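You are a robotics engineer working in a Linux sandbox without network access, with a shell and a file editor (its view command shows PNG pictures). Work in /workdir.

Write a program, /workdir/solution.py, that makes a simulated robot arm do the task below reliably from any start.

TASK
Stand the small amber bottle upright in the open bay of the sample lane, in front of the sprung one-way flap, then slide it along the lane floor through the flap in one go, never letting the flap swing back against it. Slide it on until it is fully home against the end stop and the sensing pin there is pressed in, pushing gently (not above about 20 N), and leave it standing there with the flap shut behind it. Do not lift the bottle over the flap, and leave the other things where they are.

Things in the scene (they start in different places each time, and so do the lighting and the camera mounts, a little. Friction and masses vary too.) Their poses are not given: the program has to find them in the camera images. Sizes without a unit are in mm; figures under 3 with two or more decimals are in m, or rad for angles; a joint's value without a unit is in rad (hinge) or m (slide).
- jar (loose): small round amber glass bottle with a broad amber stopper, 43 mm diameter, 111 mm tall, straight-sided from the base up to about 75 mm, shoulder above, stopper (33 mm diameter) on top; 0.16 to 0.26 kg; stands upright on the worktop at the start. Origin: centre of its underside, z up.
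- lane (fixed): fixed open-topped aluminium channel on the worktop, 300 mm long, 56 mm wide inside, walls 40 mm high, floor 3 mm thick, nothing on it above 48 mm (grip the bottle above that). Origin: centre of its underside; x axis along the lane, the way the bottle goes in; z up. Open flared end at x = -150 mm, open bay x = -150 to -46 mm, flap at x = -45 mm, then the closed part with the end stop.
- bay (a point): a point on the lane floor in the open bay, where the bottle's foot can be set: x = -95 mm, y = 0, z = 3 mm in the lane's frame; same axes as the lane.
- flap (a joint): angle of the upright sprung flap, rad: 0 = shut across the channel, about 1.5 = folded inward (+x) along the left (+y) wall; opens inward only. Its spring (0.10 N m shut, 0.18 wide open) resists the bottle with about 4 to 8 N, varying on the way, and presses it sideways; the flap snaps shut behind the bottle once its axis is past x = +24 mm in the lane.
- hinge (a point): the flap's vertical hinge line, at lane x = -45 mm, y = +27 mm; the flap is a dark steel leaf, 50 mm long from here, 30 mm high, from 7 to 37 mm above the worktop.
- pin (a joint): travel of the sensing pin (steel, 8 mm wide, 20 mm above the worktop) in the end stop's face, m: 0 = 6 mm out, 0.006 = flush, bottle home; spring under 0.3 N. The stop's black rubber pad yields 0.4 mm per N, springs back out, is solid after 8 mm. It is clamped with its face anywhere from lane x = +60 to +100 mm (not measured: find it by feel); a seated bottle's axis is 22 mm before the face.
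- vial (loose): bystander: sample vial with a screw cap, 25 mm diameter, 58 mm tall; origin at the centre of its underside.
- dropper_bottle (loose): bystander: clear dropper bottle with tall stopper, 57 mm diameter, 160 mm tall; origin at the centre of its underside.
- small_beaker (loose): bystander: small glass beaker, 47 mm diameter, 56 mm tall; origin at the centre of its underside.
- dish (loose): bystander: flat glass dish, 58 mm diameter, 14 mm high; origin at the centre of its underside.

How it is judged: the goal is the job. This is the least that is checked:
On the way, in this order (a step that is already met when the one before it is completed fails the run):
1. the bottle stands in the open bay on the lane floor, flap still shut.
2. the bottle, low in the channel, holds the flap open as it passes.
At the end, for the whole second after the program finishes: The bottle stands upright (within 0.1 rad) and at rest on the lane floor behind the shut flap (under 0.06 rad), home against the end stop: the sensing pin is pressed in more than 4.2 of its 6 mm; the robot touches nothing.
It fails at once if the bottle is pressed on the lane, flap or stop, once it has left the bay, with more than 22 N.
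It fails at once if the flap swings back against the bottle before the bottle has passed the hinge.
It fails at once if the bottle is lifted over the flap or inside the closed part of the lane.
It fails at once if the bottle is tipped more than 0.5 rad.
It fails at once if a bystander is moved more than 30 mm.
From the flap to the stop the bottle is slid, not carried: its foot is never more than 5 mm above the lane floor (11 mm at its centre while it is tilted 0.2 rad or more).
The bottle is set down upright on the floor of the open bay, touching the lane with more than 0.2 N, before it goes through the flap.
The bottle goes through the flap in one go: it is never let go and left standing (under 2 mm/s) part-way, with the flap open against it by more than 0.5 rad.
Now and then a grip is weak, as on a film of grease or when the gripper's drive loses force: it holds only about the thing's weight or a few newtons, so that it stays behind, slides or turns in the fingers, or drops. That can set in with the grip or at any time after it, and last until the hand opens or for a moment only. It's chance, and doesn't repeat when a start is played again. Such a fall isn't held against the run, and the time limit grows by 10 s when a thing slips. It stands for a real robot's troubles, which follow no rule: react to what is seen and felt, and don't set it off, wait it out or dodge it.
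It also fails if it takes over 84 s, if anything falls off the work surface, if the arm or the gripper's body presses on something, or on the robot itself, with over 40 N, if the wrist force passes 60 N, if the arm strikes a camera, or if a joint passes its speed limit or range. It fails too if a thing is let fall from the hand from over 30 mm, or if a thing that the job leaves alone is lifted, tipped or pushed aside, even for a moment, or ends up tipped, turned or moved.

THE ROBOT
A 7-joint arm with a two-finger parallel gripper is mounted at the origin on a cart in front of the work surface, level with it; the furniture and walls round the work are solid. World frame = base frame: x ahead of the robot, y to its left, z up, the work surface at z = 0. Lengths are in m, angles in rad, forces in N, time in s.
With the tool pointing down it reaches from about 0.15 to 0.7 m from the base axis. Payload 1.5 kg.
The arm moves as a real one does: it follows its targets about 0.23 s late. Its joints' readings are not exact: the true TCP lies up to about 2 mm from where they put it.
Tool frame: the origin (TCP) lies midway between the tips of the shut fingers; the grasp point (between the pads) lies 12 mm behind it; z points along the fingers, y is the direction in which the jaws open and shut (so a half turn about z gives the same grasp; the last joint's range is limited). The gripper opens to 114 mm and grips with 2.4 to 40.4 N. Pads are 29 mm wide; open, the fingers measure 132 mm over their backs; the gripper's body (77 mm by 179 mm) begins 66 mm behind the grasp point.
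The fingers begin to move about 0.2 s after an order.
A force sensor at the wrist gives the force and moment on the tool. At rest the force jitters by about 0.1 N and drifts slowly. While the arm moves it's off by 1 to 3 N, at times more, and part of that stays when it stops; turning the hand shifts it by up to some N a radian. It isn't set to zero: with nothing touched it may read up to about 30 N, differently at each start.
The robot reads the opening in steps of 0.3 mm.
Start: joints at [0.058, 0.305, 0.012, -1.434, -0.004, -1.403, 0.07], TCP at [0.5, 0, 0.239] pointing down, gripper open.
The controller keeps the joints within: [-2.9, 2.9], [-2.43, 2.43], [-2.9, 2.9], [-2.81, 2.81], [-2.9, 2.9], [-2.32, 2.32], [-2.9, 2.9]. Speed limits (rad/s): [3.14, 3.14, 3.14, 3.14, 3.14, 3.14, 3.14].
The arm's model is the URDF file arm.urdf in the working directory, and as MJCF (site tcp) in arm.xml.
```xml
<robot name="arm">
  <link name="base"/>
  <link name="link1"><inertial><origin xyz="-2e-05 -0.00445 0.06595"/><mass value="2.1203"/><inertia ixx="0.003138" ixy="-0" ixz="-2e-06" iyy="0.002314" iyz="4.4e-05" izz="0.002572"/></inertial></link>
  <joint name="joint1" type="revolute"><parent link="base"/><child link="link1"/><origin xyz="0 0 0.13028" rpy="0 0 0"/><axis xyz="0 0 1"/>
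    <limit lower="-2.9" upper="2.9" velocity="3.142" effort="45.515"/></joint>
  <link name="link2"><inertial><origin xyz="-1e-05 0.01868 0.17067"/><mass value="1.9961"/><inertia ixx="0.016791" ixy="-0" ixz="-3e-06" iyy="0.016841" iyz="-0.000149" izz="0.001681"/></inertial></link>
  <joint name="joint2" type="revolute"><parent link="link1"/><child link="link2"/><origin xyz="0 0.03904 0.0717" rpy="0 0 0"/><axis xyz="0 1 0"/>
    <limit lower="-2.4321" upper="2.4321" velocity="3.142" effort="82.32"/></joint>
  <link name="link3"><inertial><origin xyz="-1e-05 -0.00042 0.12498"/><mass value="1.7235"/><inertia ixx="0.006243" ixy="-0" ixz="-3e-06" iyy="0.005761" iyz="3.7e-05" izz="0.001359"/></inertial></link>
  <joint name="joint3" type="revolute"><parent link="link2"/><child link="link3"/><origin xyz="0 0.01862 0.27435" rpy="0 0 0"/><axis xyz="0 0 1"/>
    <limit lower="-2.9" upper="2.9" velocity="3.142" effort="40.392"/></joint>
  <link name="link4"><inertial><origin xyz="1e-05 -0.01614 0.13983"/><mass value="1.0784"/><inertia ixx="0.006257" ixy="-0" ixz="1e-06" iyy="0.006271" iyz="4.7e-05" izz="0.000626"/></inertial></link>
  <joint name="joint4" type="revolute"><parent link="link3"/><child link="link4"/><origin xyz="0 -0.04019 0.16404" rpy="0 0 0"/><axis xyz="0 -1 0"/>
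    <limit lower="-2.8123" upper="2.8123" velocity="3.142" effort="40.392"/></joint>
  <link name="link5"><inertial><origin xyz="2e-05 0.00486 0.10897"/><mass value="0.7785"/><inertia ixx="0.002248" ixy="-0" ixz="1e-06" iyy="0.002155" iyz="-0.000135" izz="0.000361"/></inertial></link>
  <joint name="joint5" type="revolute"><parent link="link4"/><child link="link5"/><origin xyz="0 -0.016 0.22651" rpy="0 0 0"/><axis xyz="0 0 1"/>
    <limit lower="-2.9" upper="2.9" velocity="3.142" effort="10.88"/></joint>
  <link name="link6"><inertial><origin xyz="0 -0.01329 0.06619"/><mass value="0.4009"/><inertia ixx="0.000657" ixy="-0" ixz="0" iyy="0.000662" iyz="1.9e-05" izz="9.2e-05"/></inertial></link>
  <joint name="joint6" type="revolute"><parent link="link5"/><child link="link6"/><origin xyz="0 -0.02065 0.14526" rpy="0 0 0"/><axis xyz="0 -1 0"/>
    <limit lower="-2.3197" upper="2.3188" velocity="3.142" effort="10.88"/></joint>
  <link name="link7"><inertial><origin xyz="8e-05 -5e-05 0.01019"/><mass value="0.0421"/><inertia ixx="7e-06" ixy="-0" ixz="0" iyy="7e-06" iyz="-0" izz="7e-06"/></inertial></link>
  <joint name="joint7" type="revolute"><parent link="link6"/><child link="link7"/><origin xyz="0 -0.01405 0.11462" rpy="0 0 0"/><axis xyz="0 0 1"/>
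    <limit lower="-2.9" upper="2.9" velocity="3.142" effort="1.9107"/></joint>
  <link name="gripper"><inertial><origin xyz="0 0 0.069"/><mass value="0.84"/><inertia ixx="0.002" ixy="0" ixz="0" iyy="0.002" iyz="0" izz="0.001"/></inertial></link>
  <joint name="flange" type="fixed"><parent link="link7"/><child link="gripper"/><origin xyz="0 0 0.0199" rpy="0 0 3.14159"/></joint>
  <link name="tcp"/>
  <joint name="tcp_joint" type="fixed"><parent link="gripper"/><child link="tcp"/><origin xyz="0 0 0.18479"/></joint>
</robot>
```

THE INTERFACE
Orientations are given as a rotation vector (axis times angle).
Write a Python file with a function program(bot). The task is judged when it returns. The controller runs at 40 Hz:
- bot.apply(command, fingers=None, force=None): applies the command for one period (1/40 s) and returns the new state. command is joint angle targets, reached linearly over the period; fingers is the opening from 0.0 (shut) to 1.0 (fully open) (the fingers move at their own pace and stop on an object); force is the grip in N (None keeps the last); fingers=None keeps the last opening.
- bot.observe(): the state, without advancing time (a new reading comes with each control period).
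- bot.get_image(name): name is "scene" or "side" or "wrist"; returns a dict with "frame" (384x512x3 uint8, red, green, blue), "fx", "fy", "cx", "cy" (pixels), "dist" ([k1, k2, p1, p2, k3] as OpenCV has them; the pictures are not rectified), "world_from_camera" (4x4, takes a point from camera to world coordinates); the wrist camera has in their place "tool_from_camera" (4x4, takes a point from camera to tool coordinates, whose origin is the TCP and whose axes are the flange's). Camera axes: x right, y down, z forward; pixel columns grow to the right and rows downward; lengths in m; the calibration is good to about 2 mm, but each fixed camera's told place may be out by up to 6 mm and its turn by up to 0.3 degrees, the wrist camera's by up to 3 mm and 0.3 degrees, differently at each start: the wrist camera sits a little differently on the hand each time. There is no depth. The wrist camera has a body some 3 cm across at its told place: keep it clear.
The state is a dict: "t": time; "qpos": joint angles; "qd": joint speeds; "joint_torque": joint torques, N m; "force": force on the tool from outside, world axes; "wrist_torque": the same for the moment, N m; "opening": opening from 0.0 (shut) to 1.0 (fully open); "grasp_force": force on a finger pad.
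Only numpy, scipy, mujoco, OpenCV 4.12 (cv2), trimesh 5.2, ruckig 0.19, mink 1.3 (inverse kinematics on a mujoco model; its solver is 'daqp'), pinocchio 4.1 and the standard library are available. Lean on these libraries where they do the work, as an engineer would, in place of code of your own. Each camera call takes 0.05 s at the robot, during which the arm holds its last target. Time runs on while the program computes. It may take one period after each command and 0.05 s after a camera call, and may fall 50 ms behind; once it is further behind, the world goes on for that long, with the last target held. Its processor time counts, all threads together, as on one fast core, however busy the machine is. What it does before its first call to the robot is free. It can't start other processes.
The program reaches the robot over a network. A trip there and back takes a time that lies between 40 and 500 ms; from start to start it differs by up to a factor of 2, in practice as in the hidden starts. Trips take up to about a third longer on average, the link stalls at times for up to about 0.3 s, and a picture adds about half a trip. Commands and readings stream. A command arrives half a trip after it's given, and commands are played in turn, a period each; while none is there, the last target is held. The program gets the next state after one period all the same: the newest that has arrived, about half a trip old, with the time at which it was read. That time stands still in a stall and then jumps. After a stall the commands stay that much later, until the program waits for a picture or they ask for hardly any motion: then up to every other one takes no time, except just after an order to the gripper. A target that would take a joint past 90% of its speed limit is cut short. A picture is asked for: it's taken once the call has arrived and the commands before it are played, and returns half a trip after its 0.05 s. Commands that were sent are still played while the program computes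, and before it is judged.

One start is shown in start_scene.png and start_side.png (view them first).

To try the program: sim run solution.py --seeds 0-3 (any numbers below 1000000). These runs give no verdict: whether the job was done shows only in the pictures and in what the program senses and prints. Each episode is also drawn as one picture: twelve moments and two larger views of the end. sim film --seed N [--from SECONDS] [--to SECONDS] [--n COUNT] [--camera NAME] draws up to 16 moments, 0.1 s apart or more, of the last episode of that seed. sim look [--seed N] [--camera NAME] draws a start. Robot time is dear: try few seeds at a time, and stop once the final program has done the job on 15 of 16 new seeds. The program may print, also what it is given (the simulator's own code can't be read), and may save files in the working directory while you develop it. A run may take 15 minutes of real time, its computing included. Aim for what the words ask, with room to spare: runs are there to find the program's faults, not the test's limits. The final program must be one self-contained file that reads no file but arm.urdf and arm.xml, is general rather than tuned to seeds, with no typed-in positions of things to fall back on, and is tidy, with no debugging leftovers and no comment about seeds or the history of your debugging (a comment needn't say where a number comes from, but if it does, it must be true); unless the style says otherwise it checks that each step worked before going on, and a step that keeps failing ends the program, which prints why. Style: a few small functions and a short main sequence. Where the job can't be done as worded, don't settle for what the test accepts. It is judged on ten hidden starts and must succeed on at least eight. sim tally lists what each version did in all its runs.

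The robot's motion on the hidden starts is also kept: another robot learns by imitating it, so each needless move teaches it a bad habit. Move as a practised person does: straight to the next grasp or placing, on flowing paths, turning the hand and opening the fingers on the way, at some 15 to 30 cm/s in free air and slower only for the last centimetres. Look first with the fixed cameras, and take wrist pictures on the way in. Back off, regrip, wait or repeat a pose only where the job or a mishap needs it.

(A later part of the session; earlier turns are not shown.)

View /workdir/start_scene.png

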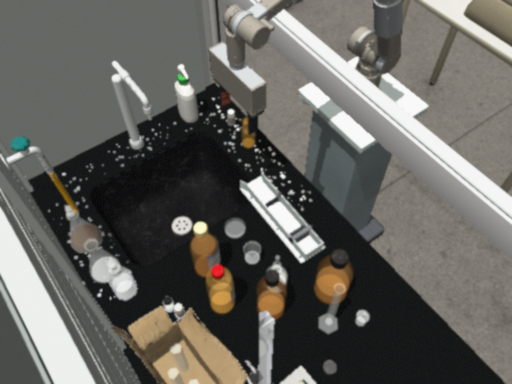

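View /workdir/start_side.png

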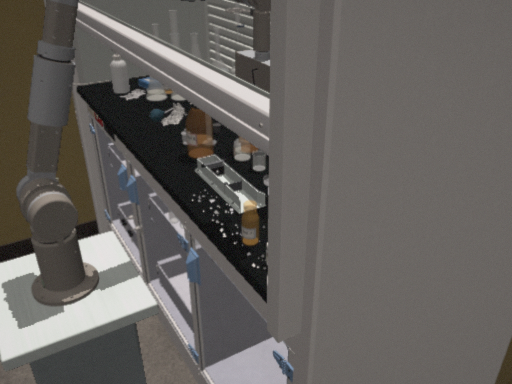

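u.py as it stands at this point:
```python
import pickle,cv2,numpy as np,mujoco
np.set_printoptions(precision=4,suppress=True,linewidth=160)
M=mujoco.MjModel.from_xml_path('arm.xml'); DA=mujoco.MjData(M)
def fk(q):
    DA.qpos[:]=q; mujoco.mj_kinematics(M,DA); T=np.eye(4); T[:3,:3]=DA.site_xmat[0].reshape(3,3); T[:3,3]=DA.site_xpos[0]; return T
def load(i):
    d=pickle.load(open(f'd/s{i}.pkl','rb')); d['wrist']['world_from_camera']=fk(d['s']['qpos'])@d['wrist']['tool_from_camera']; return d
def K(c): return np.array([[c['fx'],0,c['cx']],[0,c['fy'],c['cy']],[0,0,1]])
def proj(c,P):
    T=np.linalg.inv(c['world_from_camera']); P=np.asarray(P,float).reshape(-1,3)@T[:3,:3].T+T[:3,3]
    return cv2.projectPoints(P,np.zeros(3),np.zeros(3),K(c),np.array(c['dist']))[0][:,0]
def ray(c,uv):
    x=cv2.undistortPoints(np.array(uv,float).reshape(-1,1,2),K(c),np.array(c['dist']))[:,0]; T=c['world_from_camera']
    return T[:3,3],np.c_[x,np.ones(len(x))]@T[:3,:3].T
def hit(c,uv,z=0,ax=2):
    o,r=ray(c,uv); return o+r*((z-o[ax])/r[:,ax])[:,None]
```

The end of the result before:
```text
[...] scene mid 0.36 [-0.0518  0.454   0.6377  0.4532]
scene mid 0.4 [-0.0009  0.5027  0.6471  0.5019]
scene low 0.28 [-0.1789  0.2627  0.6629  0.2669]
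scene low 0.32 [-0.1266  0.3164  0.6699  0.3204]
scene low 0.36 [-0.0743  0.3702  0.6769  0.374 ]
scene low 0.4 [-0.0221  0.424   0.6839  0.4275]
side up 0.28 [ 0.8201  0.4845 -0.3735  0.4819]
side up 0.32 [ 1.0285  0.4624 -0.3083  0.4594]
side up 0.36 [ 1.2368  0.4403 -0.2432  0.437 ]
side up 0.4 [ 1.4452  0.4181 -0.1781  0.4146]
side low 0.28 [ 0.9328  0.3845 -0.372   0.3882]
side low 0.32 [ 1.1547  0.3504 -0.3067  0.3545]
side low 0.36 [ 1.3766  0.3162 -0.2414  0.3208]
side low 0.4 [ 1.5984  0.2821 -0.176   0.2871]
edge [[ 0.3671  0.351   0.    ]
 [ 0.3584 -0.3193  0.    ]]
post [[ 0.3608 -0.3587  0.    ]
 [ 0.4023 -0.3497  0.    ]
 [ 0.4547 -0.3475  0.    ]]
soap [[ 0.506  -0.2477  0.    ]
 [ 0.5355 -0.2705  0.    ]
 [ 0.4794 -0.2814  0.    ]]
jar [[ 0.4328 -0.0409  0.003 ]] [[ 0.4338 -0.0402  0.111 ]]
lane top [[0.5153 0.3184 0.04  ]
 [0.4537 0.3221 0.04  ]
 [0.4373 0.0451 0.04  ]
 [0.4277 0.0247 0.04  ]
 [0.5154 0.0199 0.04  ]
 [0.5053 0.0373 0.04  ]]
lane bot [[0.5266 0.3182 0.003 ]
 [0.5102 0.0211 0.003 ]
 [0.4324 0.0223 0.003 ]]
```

```bash
cd /workdir; cat > probe.py <<'E'
import numpy as np, mujoco
np.set_printoptions(precision=3,suppress=True,linewidth=160)
M=mujoco.MjModel.from_xml_path('arm.xml'); D=mujoco.MjData(M)
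from scipy.spatial.transform import Rotation as R
def fk(q):
    D.qpos[:]=q; mujoco.mj_forward(M,D); return D.site_xpos[0].copy(),D.site_xmat[0].reshape(3,3).copy()
def ik(q,p,Rm):
    q=q.copy()
    for _ in range(3):
        a,b=fk(q); J=np.zeros((6,7)); mujoco.mj_jacSite(M,D,J[:3],J[3:],0)
        q+=np.linalg.pinv(J)@np.r_[p-a,R.from_matrix(Rm@b.T).as_rotvec()]
    return q
def program(bot):
    s=bot.observe(); q=s['qpos']; p0,R0=fk(q); p1=np.array([.44,-.12,.2])
    for u in np.linspace(0,1,50):
        q=ik(q,p0+(p1-p0)*(3*u*u-2*u**3),R0); s=bot.apply(q,fingers=0.1)
    ref=None;hist=[]
    for i in range(290):
        q=ik(q,p1-[0,0,i*.0005],R0); s=bot.apply(q); p,_=fk(s['qpos']); r=s['joint_torque']-D.qfrc_bias; hist.append(q)
        if i==35: ref=r
        if i%10==0: print(round(s['t'],2),p,r,s['force'])
        if ref is not None and np.abs(r-ref).max()>2.5:
            print('touch',p,r)
            for q in hist[::-3][:20]: bot.apply(q)
            break
E
sim run probe.py --seeds 5; ls pics
```

```text
seed 5: ran (10.02 s)
  peaks (forces smoothed over 0.04 s; joint_speed as a share of its limit): {'wrist_N': 0.77, 'joint_speed': 0.11}
  printed:
    1.1 [ 0.466 -0.069  0.217] [-0.987 -4.031 -0.912 -1.876  0.376  0.281 -0.038] [ 0.6   -5.916  0.026]
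    1.37 [ 0.449 -0.105  0.206] [-0.255 -4.08  -0.152 -1.815  0.541  0.286 -0.032] [ 1.198 -6.803 -1.433]
    1.6 [ 0.44  -0.117  0.201] [-0.78  -3.867 -0.69  -1.743  0.334  0.338 -0.004] [ 1.065 -5.596 -1.056]
    1.87 [ 0.44  -0.119  0.197] [-0.951  0.968 -0.957 -1.913  0.286  0.264 -0.069] [ 1.229 -5.582 -1.138]
    2.1 [ 0.44  -0.12   0.193] [-0.977  4.074 -0.932 -1.892  0.297  0.27  -0.065] [ 1.121 -5.792 -0.873]
    2.37 [ 0.44  -0.12   0.187] [-0.985  3.951 -0.982 -1.903  0.339  0.26  -0.068] [ 0.95  -5.797 -0.932]
    2.61 [ 0.44  -0.12   0.182] [-0.853  3.97  -0.938 -1.892  0.286  0.255 -0.067] [ 1.211 -5.87  -0.868]
    2.88 [ 0.44  -0.12   0.176] [-0.578  3.959 -1.012 -1.855  0.316  0.188 -0.043] [ 0.933 -5.627 -1.006]
    3.12 [ 0.44  -0.12   0.171] [-0.189  3.994 -0.957 -1.869  0.331  0.236 -0.053] [ 1.066 -5.901 -0.905]
    3.37 [ 0.44  -0.12   0.167] [ 0.255  3.957 -0.957 -1.835  0.303  0.266 -0.049] [ 1.116 -5.524 -0.848]
    3.62 [ 0.44  -0.12   0.162] [ 0.779  3.99  -0.983 -1.844  0.303  0.27  -0.062] [ 0.834 -5.764 -1.12 ]
    3.88 [ 0.44  -0.12   0.156] [ 1.057  4.018 -0.974 -1.822  0.333  0.23  -0.094] [ 1.12  -5.754 -1.025]
    4.12 [ 0.44  -0.12   0.152] [ 1.004  4.031 -1.012 -1.832  0.353  0.258 -0.064] [ 1.03  -5.733 -0.983]
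    4.38 [ 0.44  -0.12   0.147] [ 1.002  4.015 -1.017 -1.82   0.28   0.294 -0.05 ] [ 1.462 -5.947 -0.751]
    4.62 [ 0.44  -0.12   0.142] [ 0.994  4.022 -0.998 -1.792  0.318  0.284 -0.067] [ 1.653 -5.592 -0.876]
    4.87 [ 0.44  -0.12   0.137] [ 0.944  4.047 -1.013 -1.871  0.339  0.266 -0.047] [ 0.784 -5.545 -1.154]
    5.12 [ 0.44  -0.12   0.132] [ 0.791  4.032 -1.019 -1.798  0.301  0.296 -0.049] [ 1.482 -5.419 -0.907]
    5.37 [ 0.44  -0.12   0.127] [ 0.666  4.081 -1.039 -1.811  0.307  0.266 -0.01 ] [ 1.32  -5.73  -1.172]
    5.62 [ 0.44  -0.12   0.122] [ 0.416  4.079 -1.    -1.796  0.318  0.25  -0.059] [ 1.185 -5.962 -1.367]
    5.88 [ 0.44  -0.12   0.117] [ 0.079  4.058 -1.    -1.789  0.311  0.21  -0.063] [ 0.93  -5.827 -0.681]
    6.12 [ 0.44  -0.12   0.112] [-0.399  4.096 -0.901 -1.789  0.325  0.286 -0.065] [ 1.213 -5.563 -1.179]
    6.37 [ 0.44  -0.12   0.107] [-0.917  4.062 -0.741 -1.753  0.311  0.276 -0.076] [ 1.355 -5.591 -1.105]
    6.62 [ 0.44  -0.12   0.102] [-0.998  4.051 -0.523 -1.738  0.326  0.254 -0.094] [ 1.474 -5.605 -1.2  ]
    6.87 [ 0.44  -0.12   0.097] [-0.992  4.137 -0.172 -1.752  0.285  0.249 -0.048] [ 1.04  -5.444 -1.443]
    7.12 [ 0.44  -0.12   0.092] [-1.035  4.102  0.285 -1.669  0.294  0.285 -0.084] [ 0.88  -6.047 -1.069]
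    7.38 [ 0.44  -0.12   0.087] [-0.988  4.11   0.93  -1.742  0.324  0.227 -0.062] [ 1.413 -5.819 -1.157]
    7.62 [ 0.44  -0.12   0.082] [-1.002  4.144  1.044 -1.732  0.318  0.247 -0.049] [ 1.09  -5.936 -1.304]
    7.87 [ 0.44  -0.12   0.077] [-0.974  4.118  1.021 -1.727  0.31   0.243 -0.058] [ 1.118 -5.947 -1.298]
    8.12 [ 0.44  -0.12   0.072] [-1.004  4.164  0.997 -1.722  0.282  0.258 -0.058] [ 1.093 -5.437 -1.128]
seed 5 drawn, picture: /workdir/pics/film_13_5.png
1 run
b_scene.png
b_side.png
b_wrist.png
film_13_5.png
look_1.png
look_2.png
look_3.png
look_4.png
m_scene.png
m_side.png
m_wrist.png
```

View /workdir/pics/film_13_5.png

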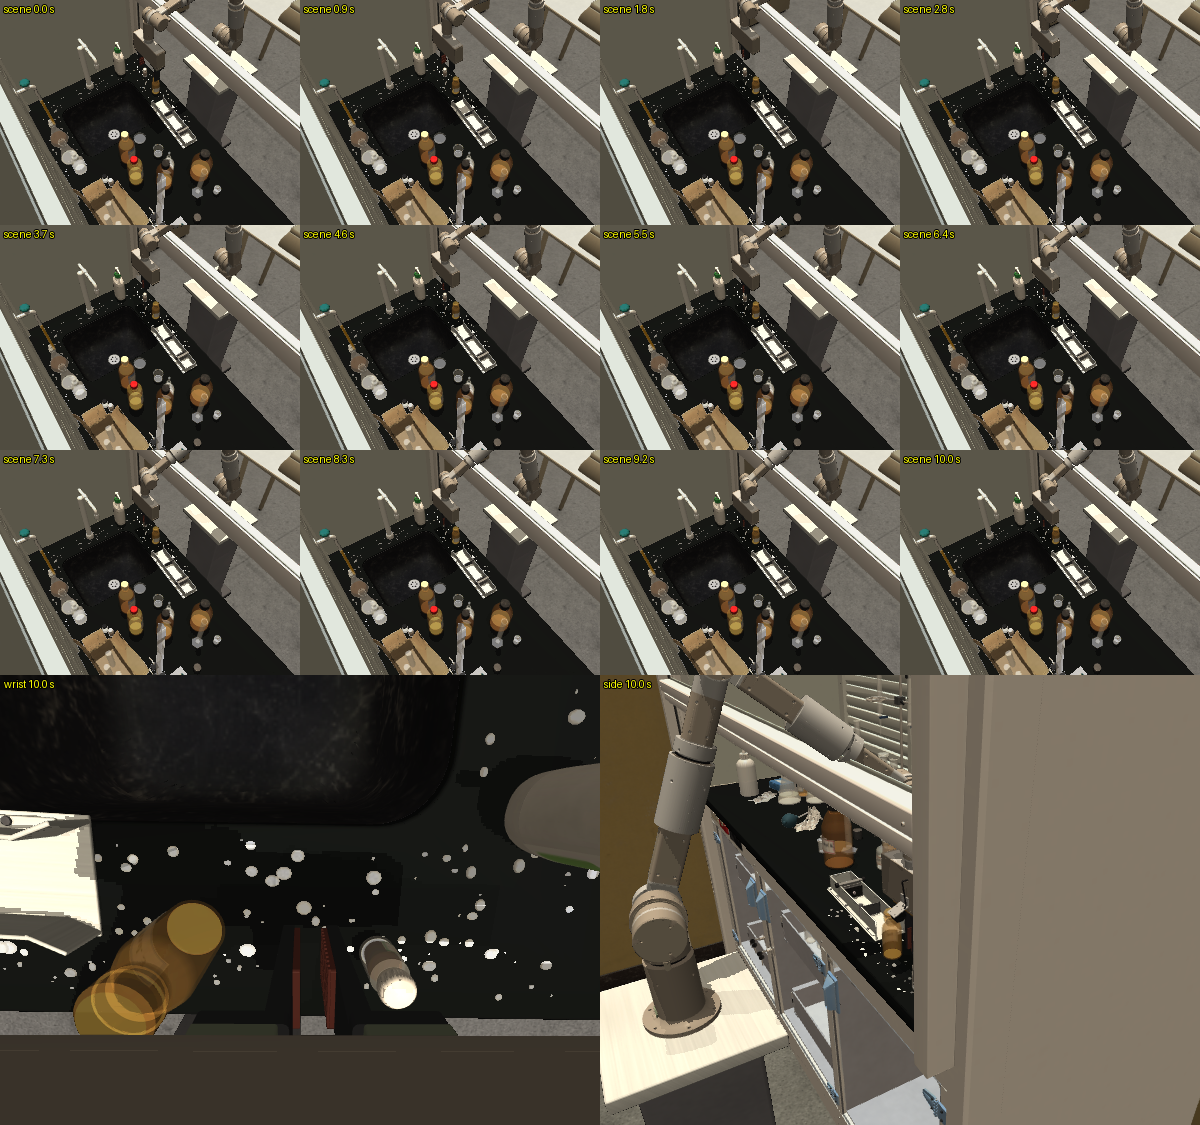

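```bash
cd /workdir; sim film --seed 5 --from 9.9 --to 10 --n 1 --camera scene;  sim film --seed 5 --from 9.9 --to 10 --n 1 --camera side
cat > clr.py <<'E'
from u import *
from scipy.spatial.transform import Rotation as R
from scipy.optimize import least_squares
q0=np.array([0.058,0.305,0.012,-1.434,-0.004,-1.403,0.07])
def solve(p,Rm,q3):
    def r(q):
        T=fk(q); return np.r_[T[:3,3]-p,.3*R.from_matrix(Rm@T[:3,:3].T).as_rotvec(),.01*(q[2]-q3)]
    return least_squares(r,q0).x
def clear(q):
    fk(q); a=DA.xpos[5]; ax=DA.xmat[5].reshape(3,3)[:,2]
    s=np.linspace(-.2265,.145,75); P=a+s[:,None]*ax
    dx=np.maximum(np.maximum(.305-P[:,0],P[:,0]-.351),0); dz=np.maximum(np.maximum(.34-P[:,2],P[:,2]-.443),0)
    d=np.hypot(dx,dz); return round(d.min()*1000),round(s[d.argmin()]*1000)
for p in ([.44,-.12,.0555],[.42,-.05,.055],[.43,-.24,.055],[.47,.08,.058],[.52,.08,.058],[.48,.24,.058]):
    print(p)
    for q3 in (0,.4,-.4):
        print('  ',q3,[clear(solve(np.array(p),R.from_euler('y',a,degrees=True).as_matrix()@np.diag([1,-1,-1]),q3)) for a in (0,10,15,20,25,30,35)])
E
python clr.py
```

```text
picture: /workdir/pics/part_0_5.png
picture: /workdir/pics/part_1_5.png
[0.44, -0.12, 0.0555]
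   0 [(8, 25), (30, -21), (36, -46), (40, -76), (41, -101), (39, -131), (35, -161)]
   0.4 [(4, 35), (24, -16), (31, -41), (34, -66), (34, -96), (32, -121), (26, -151)]
   -0.4 [(13, 14), (33, -36), (38, -61), (41, -91), (40, -121), (37, -151), (30, -181)]
[0.42, -0.05, 0.055]
   0 [(0, 45), (20, -1), (29, -26), (35, -51), (38, -81), (39, -106), (37, -136)]
   0.4 [(0, 45), (17, 4), (26, -21), (32, -46), (35, -76), (35, -106), (33, -131)]
   -0.4 [(0, 40), (22, -6), (29, -36), (34, -61), (36, -91), (35, -121), (31, -151)]
[0.43, -0.24, 0.055]
   0 [(7, 19), (25, -26), (31, -56), (33, -81), (32, -111), (29, -136), (22, -166)]
   0.4 [(0, 30), (16, -16), (21, -41), (22, -66), (21, -96), (17, -121), (9, -151)]
   -0.4 [(15, 4), (32, -46), (37, -76), (38, -106), (36, -136), (31, -171), (23, -201)]
[0.47, 0.08, 0.058]
   0 [(16, 14), (37, -36), (43, -61), (45, -91), (44, -121), (39, -151), (31, -176)]
   0.4 [(16, 14), (38, -36), (44, -66), (46, -96), (45, -126), (40, -156), (32, -186)]
   -0.4 [(16, 9), (33, -41), (36, -66), (36, -96), (33, -126), (26, -156), (17, -181)]
[0.52, 0.08, 0.058]
   0 [(37, -26), (49, -81), (50, -111), (46, -141), (38, -171), (27, -196), (10, -226)]
   0.4 [(37, -31), (50, -86), (50, -116), (46, -146), (39, -176), (26, -206), (13, -226)]
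   -0.4 [(33, -31), (42, -86), (40, -116), (35, -146), (25, -171), (12, -201), (0, -226)]
[0.48, 0.24, 0.058]
   0 [(14, 4), (31, -51), (34, -81), (33, -111), (27, -141), (17, -171), (3, -201)]
   0.4 [(18, -6), (37, -61), (40, -96), (39, -131), (33, -161), (23, -196), (8, -226)]
   -0.4 [(8, 4), (21, -46), (21, -76), (18, -106), (10, -136), (1, -166), (0, -226)]
```

View /workdir/pics/part_0_5.png

View /workdir/pics/part_1_5.png

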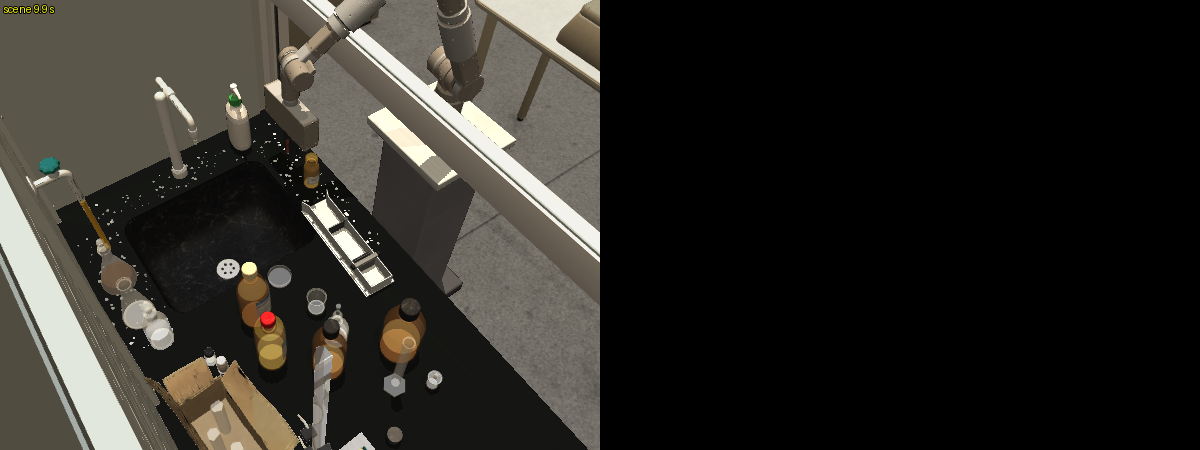

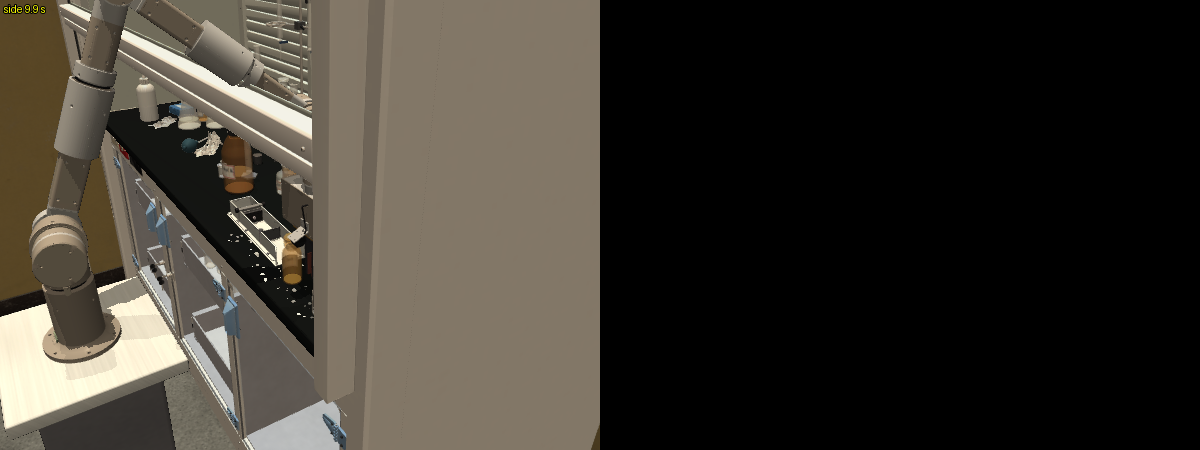

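```bash
cd /workdir; cat > per.py <<'E'
import cv2, numpy as np
from scipy.optimize import minimize
cv2.setNumThreads(1)
def turn(a):
    c,s=np.cos(a),np.sin(a); return np.array([[c,-s,0],[s,c,0],[0,0,1]])
def box(xs,ys,zs): return np.array([(x,y,z) for x in xs for y in ys for z in zs])/1000
def lathe(*rings):
    a=np.linspace(0,2*np.pi,20,endpoint=False)
    return np.vstack([np.c_[r*np.cos(a),r*np.sin(a),0*a+z] for r,z in rings])/1000
JAR=[lathe((21.5,0),(21.5,75),(14,90)),lathe((14,90),(16.5,98),(16.5,111))]
VIAL=[lathe((12.5,0),(11,58))]
LANE=[box((-150,150),(-42,42),(0,3)),box((-130,150),(-31,31),(0,40)),np.vstack([box([-150],(-43,43),(0,40)),box([-130],(-31,31),(0,40))])]
E
cat > t1.py <<'E'
from u import *; from per import *
ims=[]
for i in range(12):
    d=load(i); row=[]
    for n in ('wrist','scene'):
        f=d[n]['frame']; h,s,v=cv2.split(cv2.cvtColor(f,cv2.COLOR_RGB2HSV))
        am=(h>=11)&(h<=30)&(s>105)&(v>55); br=(v>100)&(s<70)
        o=f[:,:,::-1]//3; o[am]=(0,160,255); o[br]=255; row.append(o)
    ims.append(np.hstack(row))
cv2.imwrite('pics/t.png',cv2.resize(np.vstack([np.hstack(ims[i:i+2]) for i in range(0,12,2)]),None,fx=.75,fy=.75,interpolation=cv2.INTER_AREA))
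d=load(5); f=lambda p:(np.array(p,float)+.5)/3-.5
print(hit(d['scene'],f([(600,350)])))
for z in (.12,.14,.16,.18,.2,.22): print(z,proj(d['scene'],[.507,-.277,z])*3+1, hit(d['scene'],f([(596,232)]),z))
E
python t1.py
```

View /workdir/pics/t.png

```text
[[ 0.5182 -0.2853  0.    ]]
0.12 [[602.8284 270.9474]] [[ 0.4833 -0.3311  0.12  ]]
0.14 [[601.0801 256.722 ]] [[ 0.4927 -0.3114  0.14  ]]
0.16 [[599.2925 242.1889]] [[ 0.5022 -0.2917  0.16  ]]
0.18 [[597.4641 227.3373]] [[ 0.5117 -0.272   0.18  ]]
0.2 [[595.5935 212.156 ]] [[ 0.5211 -0.2523  0.2   ]]
0.22 [[593.6791 196.6333]] [[ 0.5306 -0.2327  0.22  ]]
```

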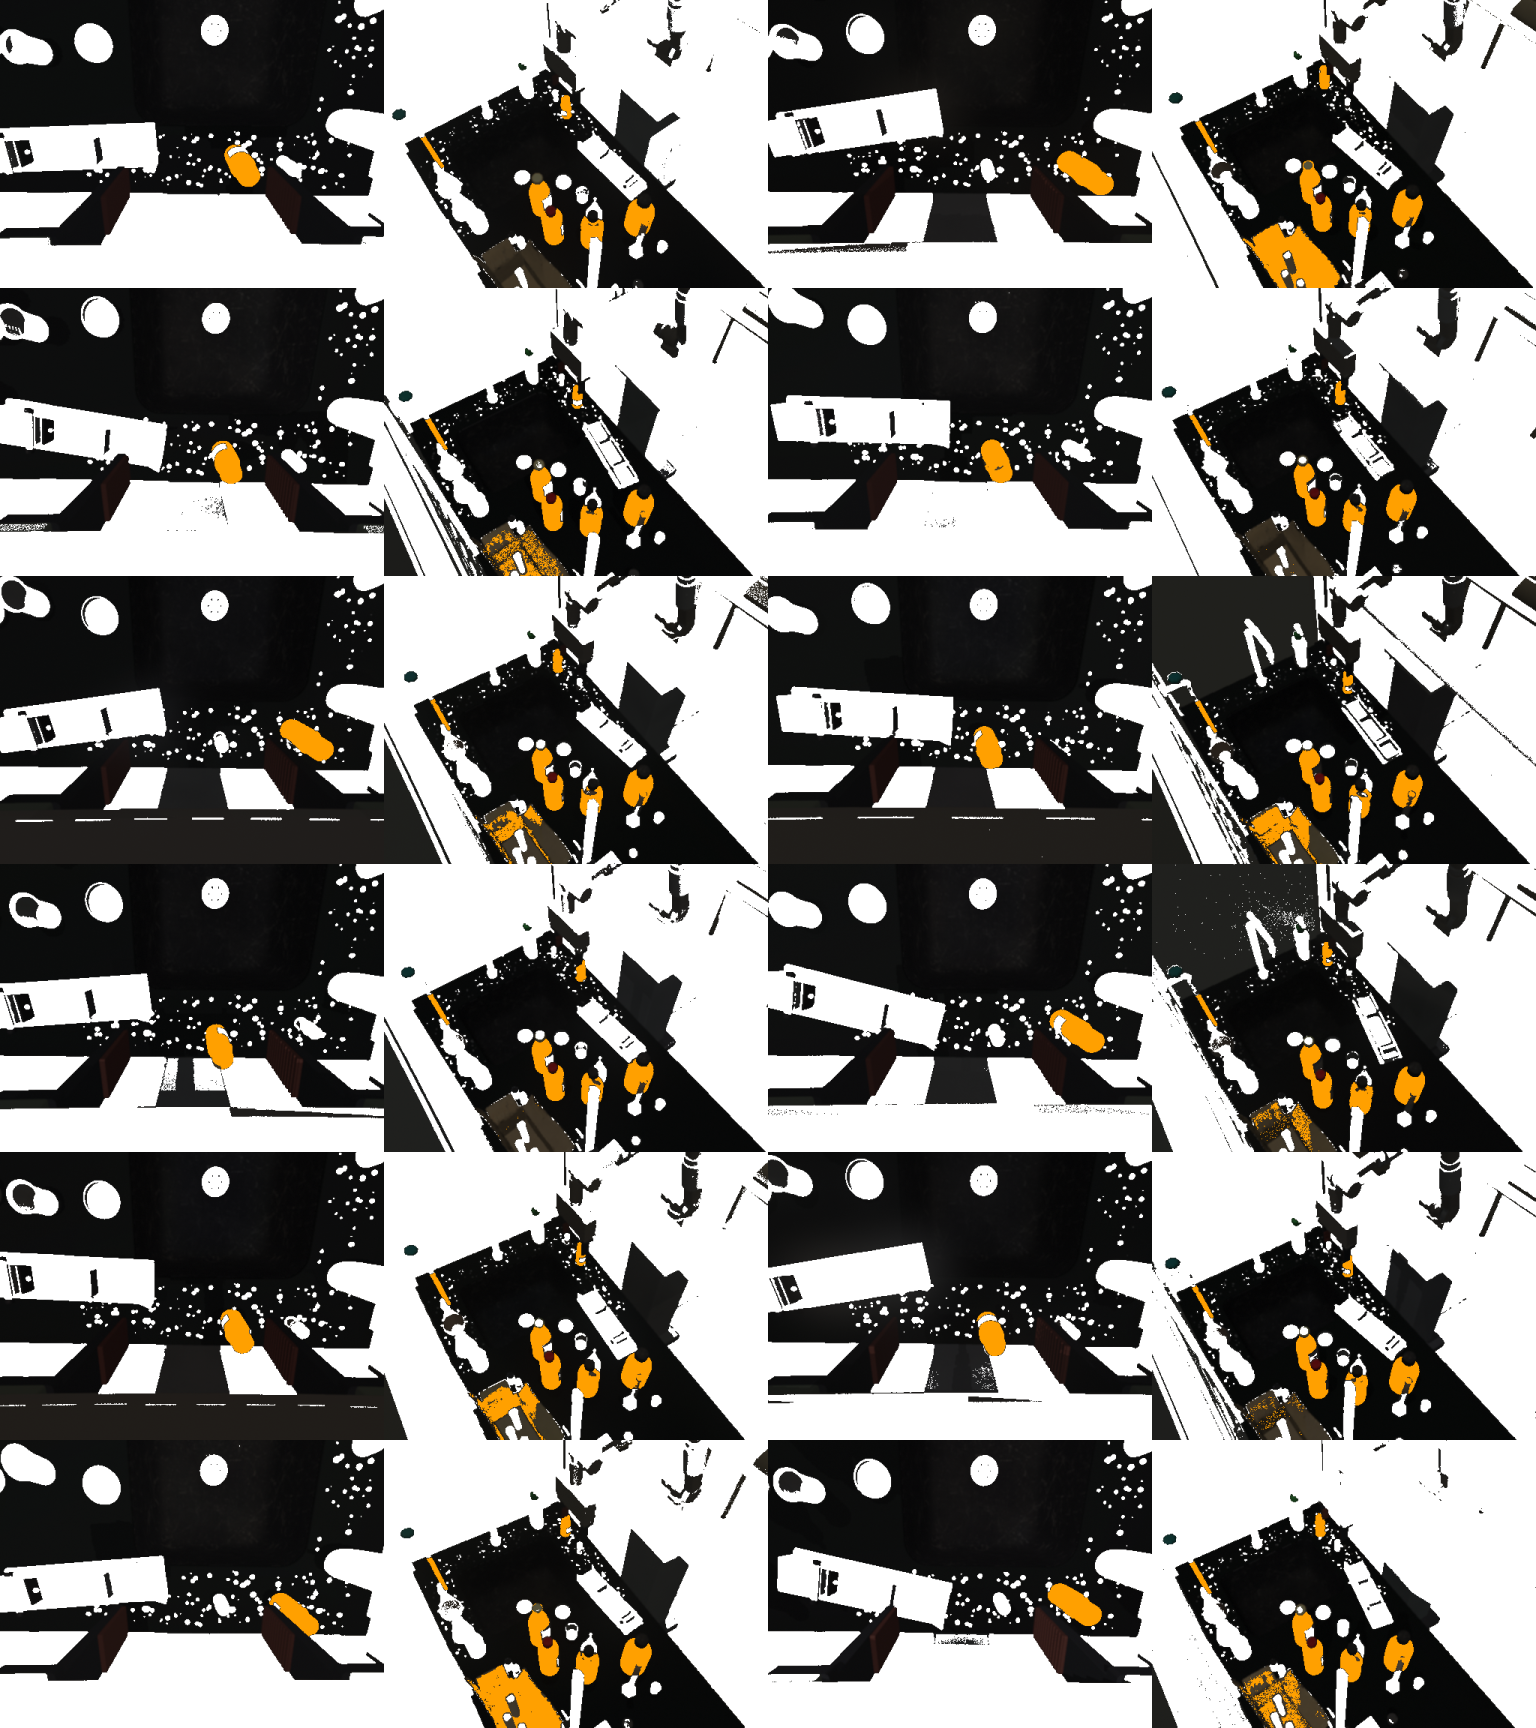

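```bash
cd /workdir; cat >> per.py <<'E'

class View:
    def __init__(self, shot, pose):
        self.pose=pose; self.frame=shot['frame']
        self.lens=np.array([[shot['fx'],0,shot['cx']],[0,shot['fy'],shot['cy']],[0,0,1]]),np.array(shot['dist'],float)
        h,s,v=cv2.split(cv2.cvtColor(shot['frame'],cv2.COLOR_RGB2HSV)); self.value=v
        self.masks={'amber':np.uint8((h>=11)&(h<=32)&(s>100)&(v>55)),'pale':np.uint8((v>90)&(s<75))}
        self.soft={k:cv2.GaussianBlur(np.float32(m),(0,0),1.2) for k,m in self.masks.items()}
    def pixels(self,P):
        P=(P-self.pose[:3,3])@self.pose[:3,:3]
        return cv2.projectPoints(P,np.zeros(3),np.zeros(3),*self.lens)[0][:,0]
    def points(self,px,z):
        x=cv2.undistortPoints(np.array(px,float).reshape(-1,1,2),*self.lens)[:,0]
        r=np.c_[x,np.ones(len(x))]@self.pose[:3,:3].T
        return self.pose[:3,3]+r*(z-self.pose[2,3])/r[:,2:]
    def outline(self,parts,pose):
        c=np.zeros(self.value.shape,np.uint8)
        for p in parts:
            cv2.fillConvexPoly(c,cv2.convexHull(np.int32(np.round(16*self.pixels(place(pose,p))))),255,cv2.LINE_AA,4)
        return c
def place(pose,P): return np.asarray(P)@turn(pose[2] if len(pose)>2 else 0).T+[pose[0],pose[1],0]
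def cover(view,col,parts,pose):
    c=view.outline(parts,pose); x,y,w,h=cv2.boundingRect(c); c=c[y:y+h,x:x+w]
    return float((c*view.soft[col][y:y+h,x:x+w]).sum())/max(int(c.sum()),1)
def fit(view,col,parts,pose):
    n=len(pose); simplex=pose+np.vstack([np.zeros(n),np.diag([.006,.006,.03][:n])])
    r=minimize(lambda p:-cover(view,col,parts,p),pose,method='Nelder-Mead',options=dict(initial_simplex=simplex,xatol=2e-4,fatol=1e-3,maxfev=120))
    return r.x,-r.fun
def spot(view,col,parts):
    "the blob most like the shape"
    m=cv2.morphologyEx(view.masks[col],cv2.MORPH_OPEN,np.ones((2,2))) if 0 else view.masks[col]
    n,lab,st,cen=cv2.connectedComponentsWithStats(m,connectivity=4); best=(0,None); z=np.vstack(parts)[:,2].max()/2
    for i in range(1,n):
        if not 100<st[i,4]<20000: continue
        blob=lab==i; P=view.points(cv2.findNonZero(np.uint8(blob))[::3],z)[:,:2]
        poses=[P.mean(0)]
        if parts is LANE:
            ax=np.linalg.eigh(np.cov(P.T))[1][:,1]; a=np.arctan2(ax[1],ax[0]); poses=[np.r_[poses[0],a%np.pi]]
        for p in poses:
            c=view.outline(parts,p)>127; iou=np.count_nonzero(c&blob)/np.count_nonzero(c|blob)
            if iou>best[0]: best=(iou,p)
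    return best
E
cat > t2.py <<'E'
from u import *; from per import *; import time
ims=[]
for i in range(12):
    d=load(i); t=time.process_time(); W,S=[View(d[n],d[n]['world_from_camera']) for n in ('wrist','scene')]
    a,j0=spot(S,'amber',JAR); b,j1=spot(W,'amber',JAR); j,c=fit(W,'amber',JAR,j1); js,_=fit(S,'amber',JAR,j)
    e,l0=spot(S,'pale',LANE); l,g=fit(W,'pale',LANE,l0); ls,_=fit(S,'pale',LANE,l0); h,v=spot(W,'pale',VIAL)
    print(i,'jar %.2f %.2f %.2f'%(a,b,c),j,1000*(j0-j).round(4),1000*(js-j).round(4),'lane %.2f %.2f'%(e,g),l,1000*(ls-l).round(4),'mouth',place(l,[-.15,0,0])[:2].round(3),'vial %.2f'%h,v.round(3),round(time.process_time()-t,2))
    o=cv2.resize(W.frame[:,:,::-1],None,fx=2,fy=2,interpolation=cv2.INTER_CUBIC)
    for parts,p in ((JAR,j),(LANE,l),(VIAL,v)):
        for q in parts: cv2.polylines(o,[cv2.convexHull(np.int32(16*(2*W.pixels(place(p,q))+.5)))],True,(0,0,255),1,cv2.LINE_AA,4)
    ims.append(o[220:560])
cv2.imwrite('pics/t.png',np.vstack([np.hstack(ims[i:i+2]) for i in range(0,12,2)]))
print(hit(d['scene'] if 0 else load(5)['scene'],(np.array([(580,200),(597,232)])-1)/3,.21))
E
python t2.py
```

View /workdir/pics/t.png

```text
0 jar 0.73 0.71 0.79 [ 0.4445 -0.0772] [-7.4  1.1] [-4.3  3.2] lane 0.84 0.91 [0.4573 0.2306 1.6173] [-6.1  1.3 -3.1] mouth [0.464 0.081] vial 0.75 [ 0.43  -0.177] 0.04
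1 jar 0.82 0.85 0.90 [ 0.4332 -0.2039] [15.9  6. ] [13.7  3. ] lane 0.81 0.91 [0.5037 0.1945 1.7253] [10.5  0.3 11.9] mouth [0.527 0.046] vial 0.89 [ 0.422 -0.045] 0.06
2 jar 0.47 0.70 0.78 [ 0.4291 -0.0522] [268.  469.6] [ 9.3 13.7] lane 0.80 0.91 [0.4626 0.213  1.4141] [3.7 9.3 1.3] mouth [0.439 0.065] vial 0.75 [ 0.419 -0.186] 0.05
3 jar 0.71 0.87 0.89 [ 0.4302 -0.055 ] [13.  3.] [ 9.3 -1.5] lane 0.77 0.93 [0.4869 0.1779 1.5522] [ 5.2 -4.3 -8.6] mouth [0.484 0.028] vial 0.74 [ 0.439 -0.21 ] 0.05
4 jar 0.80 0.83 0.87 [ 0.4492 -0.184 ] [ 0.2 -7.3] [-1.1 -9.7] lane 0.83 0.90 [0.4628 0.2145 1.7158] [-3.8 -5.6  5. ] mouth [0.484 0.066] vial 0.85 [ 0.429 -0.047] 0.04
5 jar 0.56 0.77 0.82 [ 0.4339 -0.0402] [ 7.2 -3.4] [ 4.8 -6. ] lane 0.69 0.92 [0.4757 0.1716 1.515 ] [ 0.7 -3.1  3.5] mouth [0.467 0.022] vial 0.60 [ 0.69  -0.259] 0.04
6 jar 0.64 0.77 0.80 [ 0.4135 -0.0396] [16.  10.3] [10.8  4.2] lane 0.84 0.89 [0.4766 0.2416 1.6506] [ 6.9 -6.  -1.5] mouth [0.489 0.092] vial 0.75 [ 0.436 -0.21 ] 0.04
7 jar 0.65 0.70 0.80 [ 0.4438 -0.189 ] [2.3 2.8] [1.  4.8] lane 0.75 0.91 [0.4688 0.192  1.321 ] [-1.9  3.1 -5.2] mouth [0.432 0.047] vial 0.85 [ 0.42  -0.061] 0.05
8 jar 0.48 0.78 0.82 [ 0.4201 -0.07  ] [285.2 477.3] [13.9 -3.2] lane 0.82 0.89 [0.4981 0.2334 1.5303] [ 8.4 -2.6  4.8] mouth [0.492 0.084] vial 0.73 [ 0.415 -0.192] 0.05
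9 jar 0.57 0.66 0.73 [ 0.4152 -0.0464] [268.3 462.7] [ 2.2 12.4] lane 0.81 0.94 [0.4986 0.2207 1.7391] [-1.   5.2  5.8] mouth [0.524 0.073] vial 0.71 [ 0.412 -0.197] 0.05
10 jar 0.67 0.64 0.68 [ 0.4301 -0.1665] [ 7.9 10.2] [5. 6.] lane 0.83 0.93 [0.4645 0.2101 1.6603] [ 3.   3.5 -5.6] mouth [0.478 0.061] vial 0.76 [ 0.431 -0.05 ] 0.05
11 jar 0.81 0.85 0.89 [ 0.448 -0.184] [ 3.7 -1.7] [ 1.6 -6.1] lane 0.81 0.91 [0.4583 0.1773 1.3496] [-2.  -0.7  6.8] mouth [0.425 0.031] vial 0.90 [ 0.434 -0.071] 0.05
[[ 0.5158 -0.2907  0.21  ]
 [ 0.525  -0.242   0.21  ]]
```

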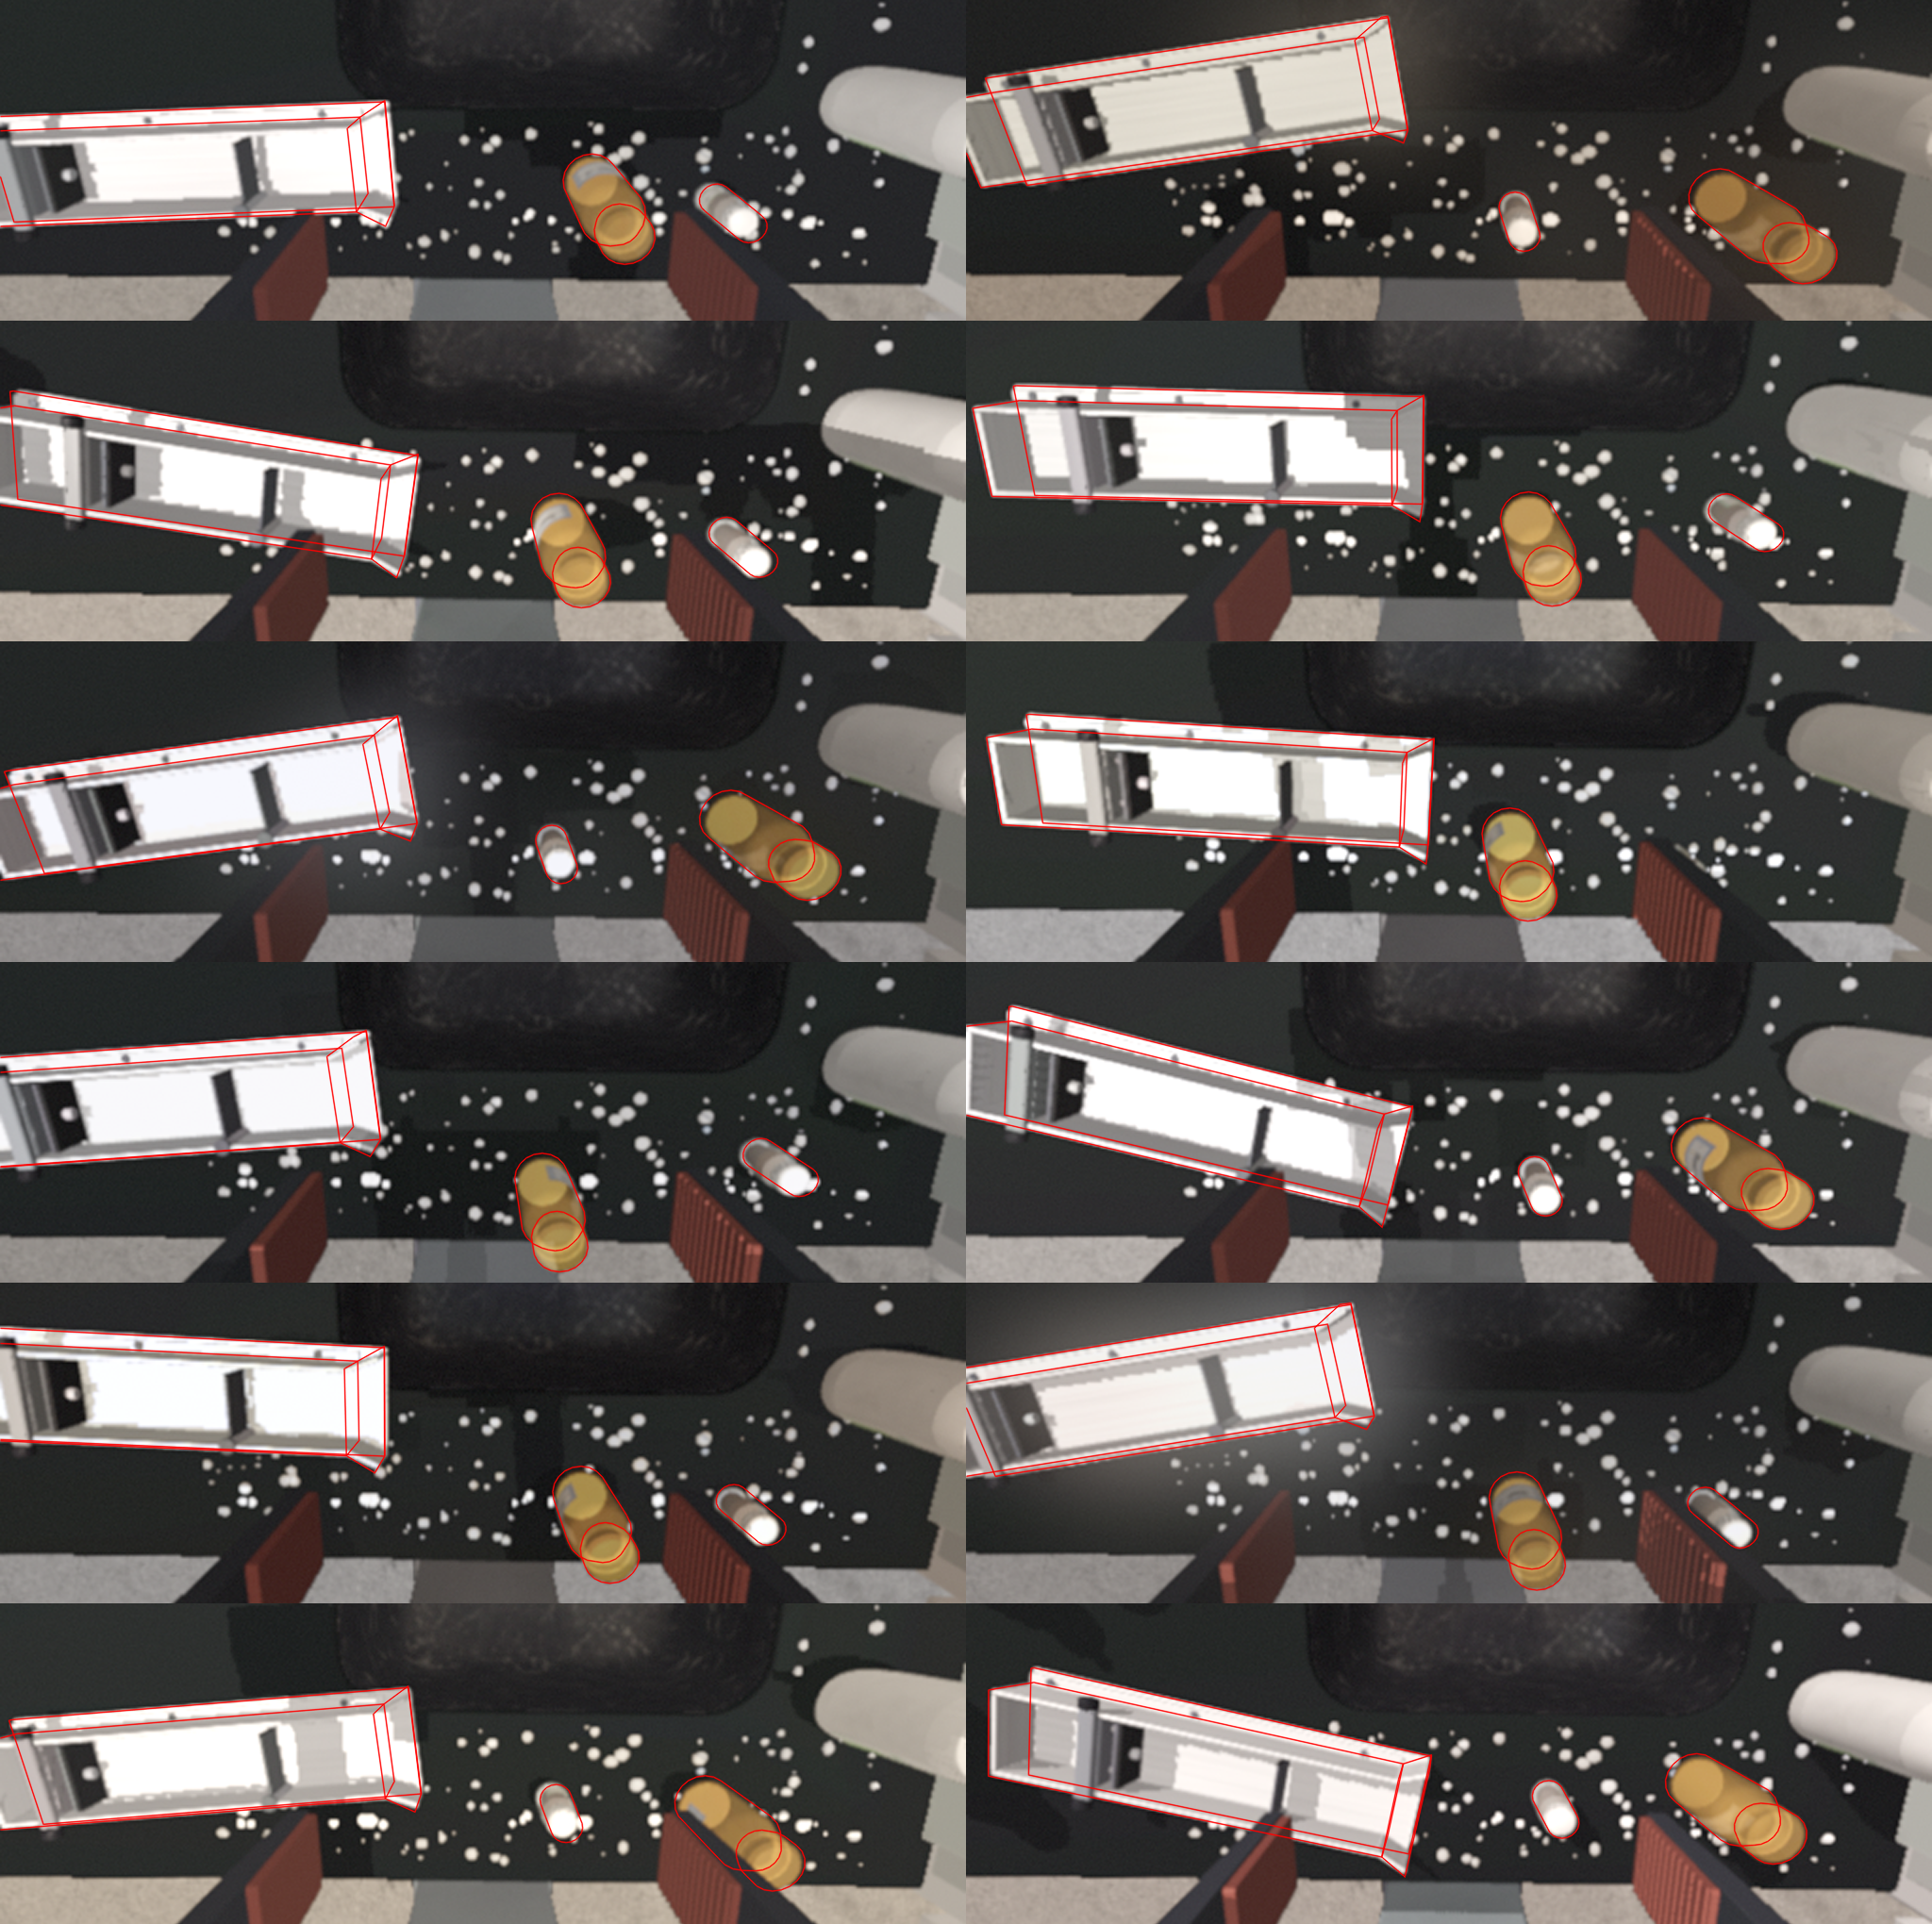

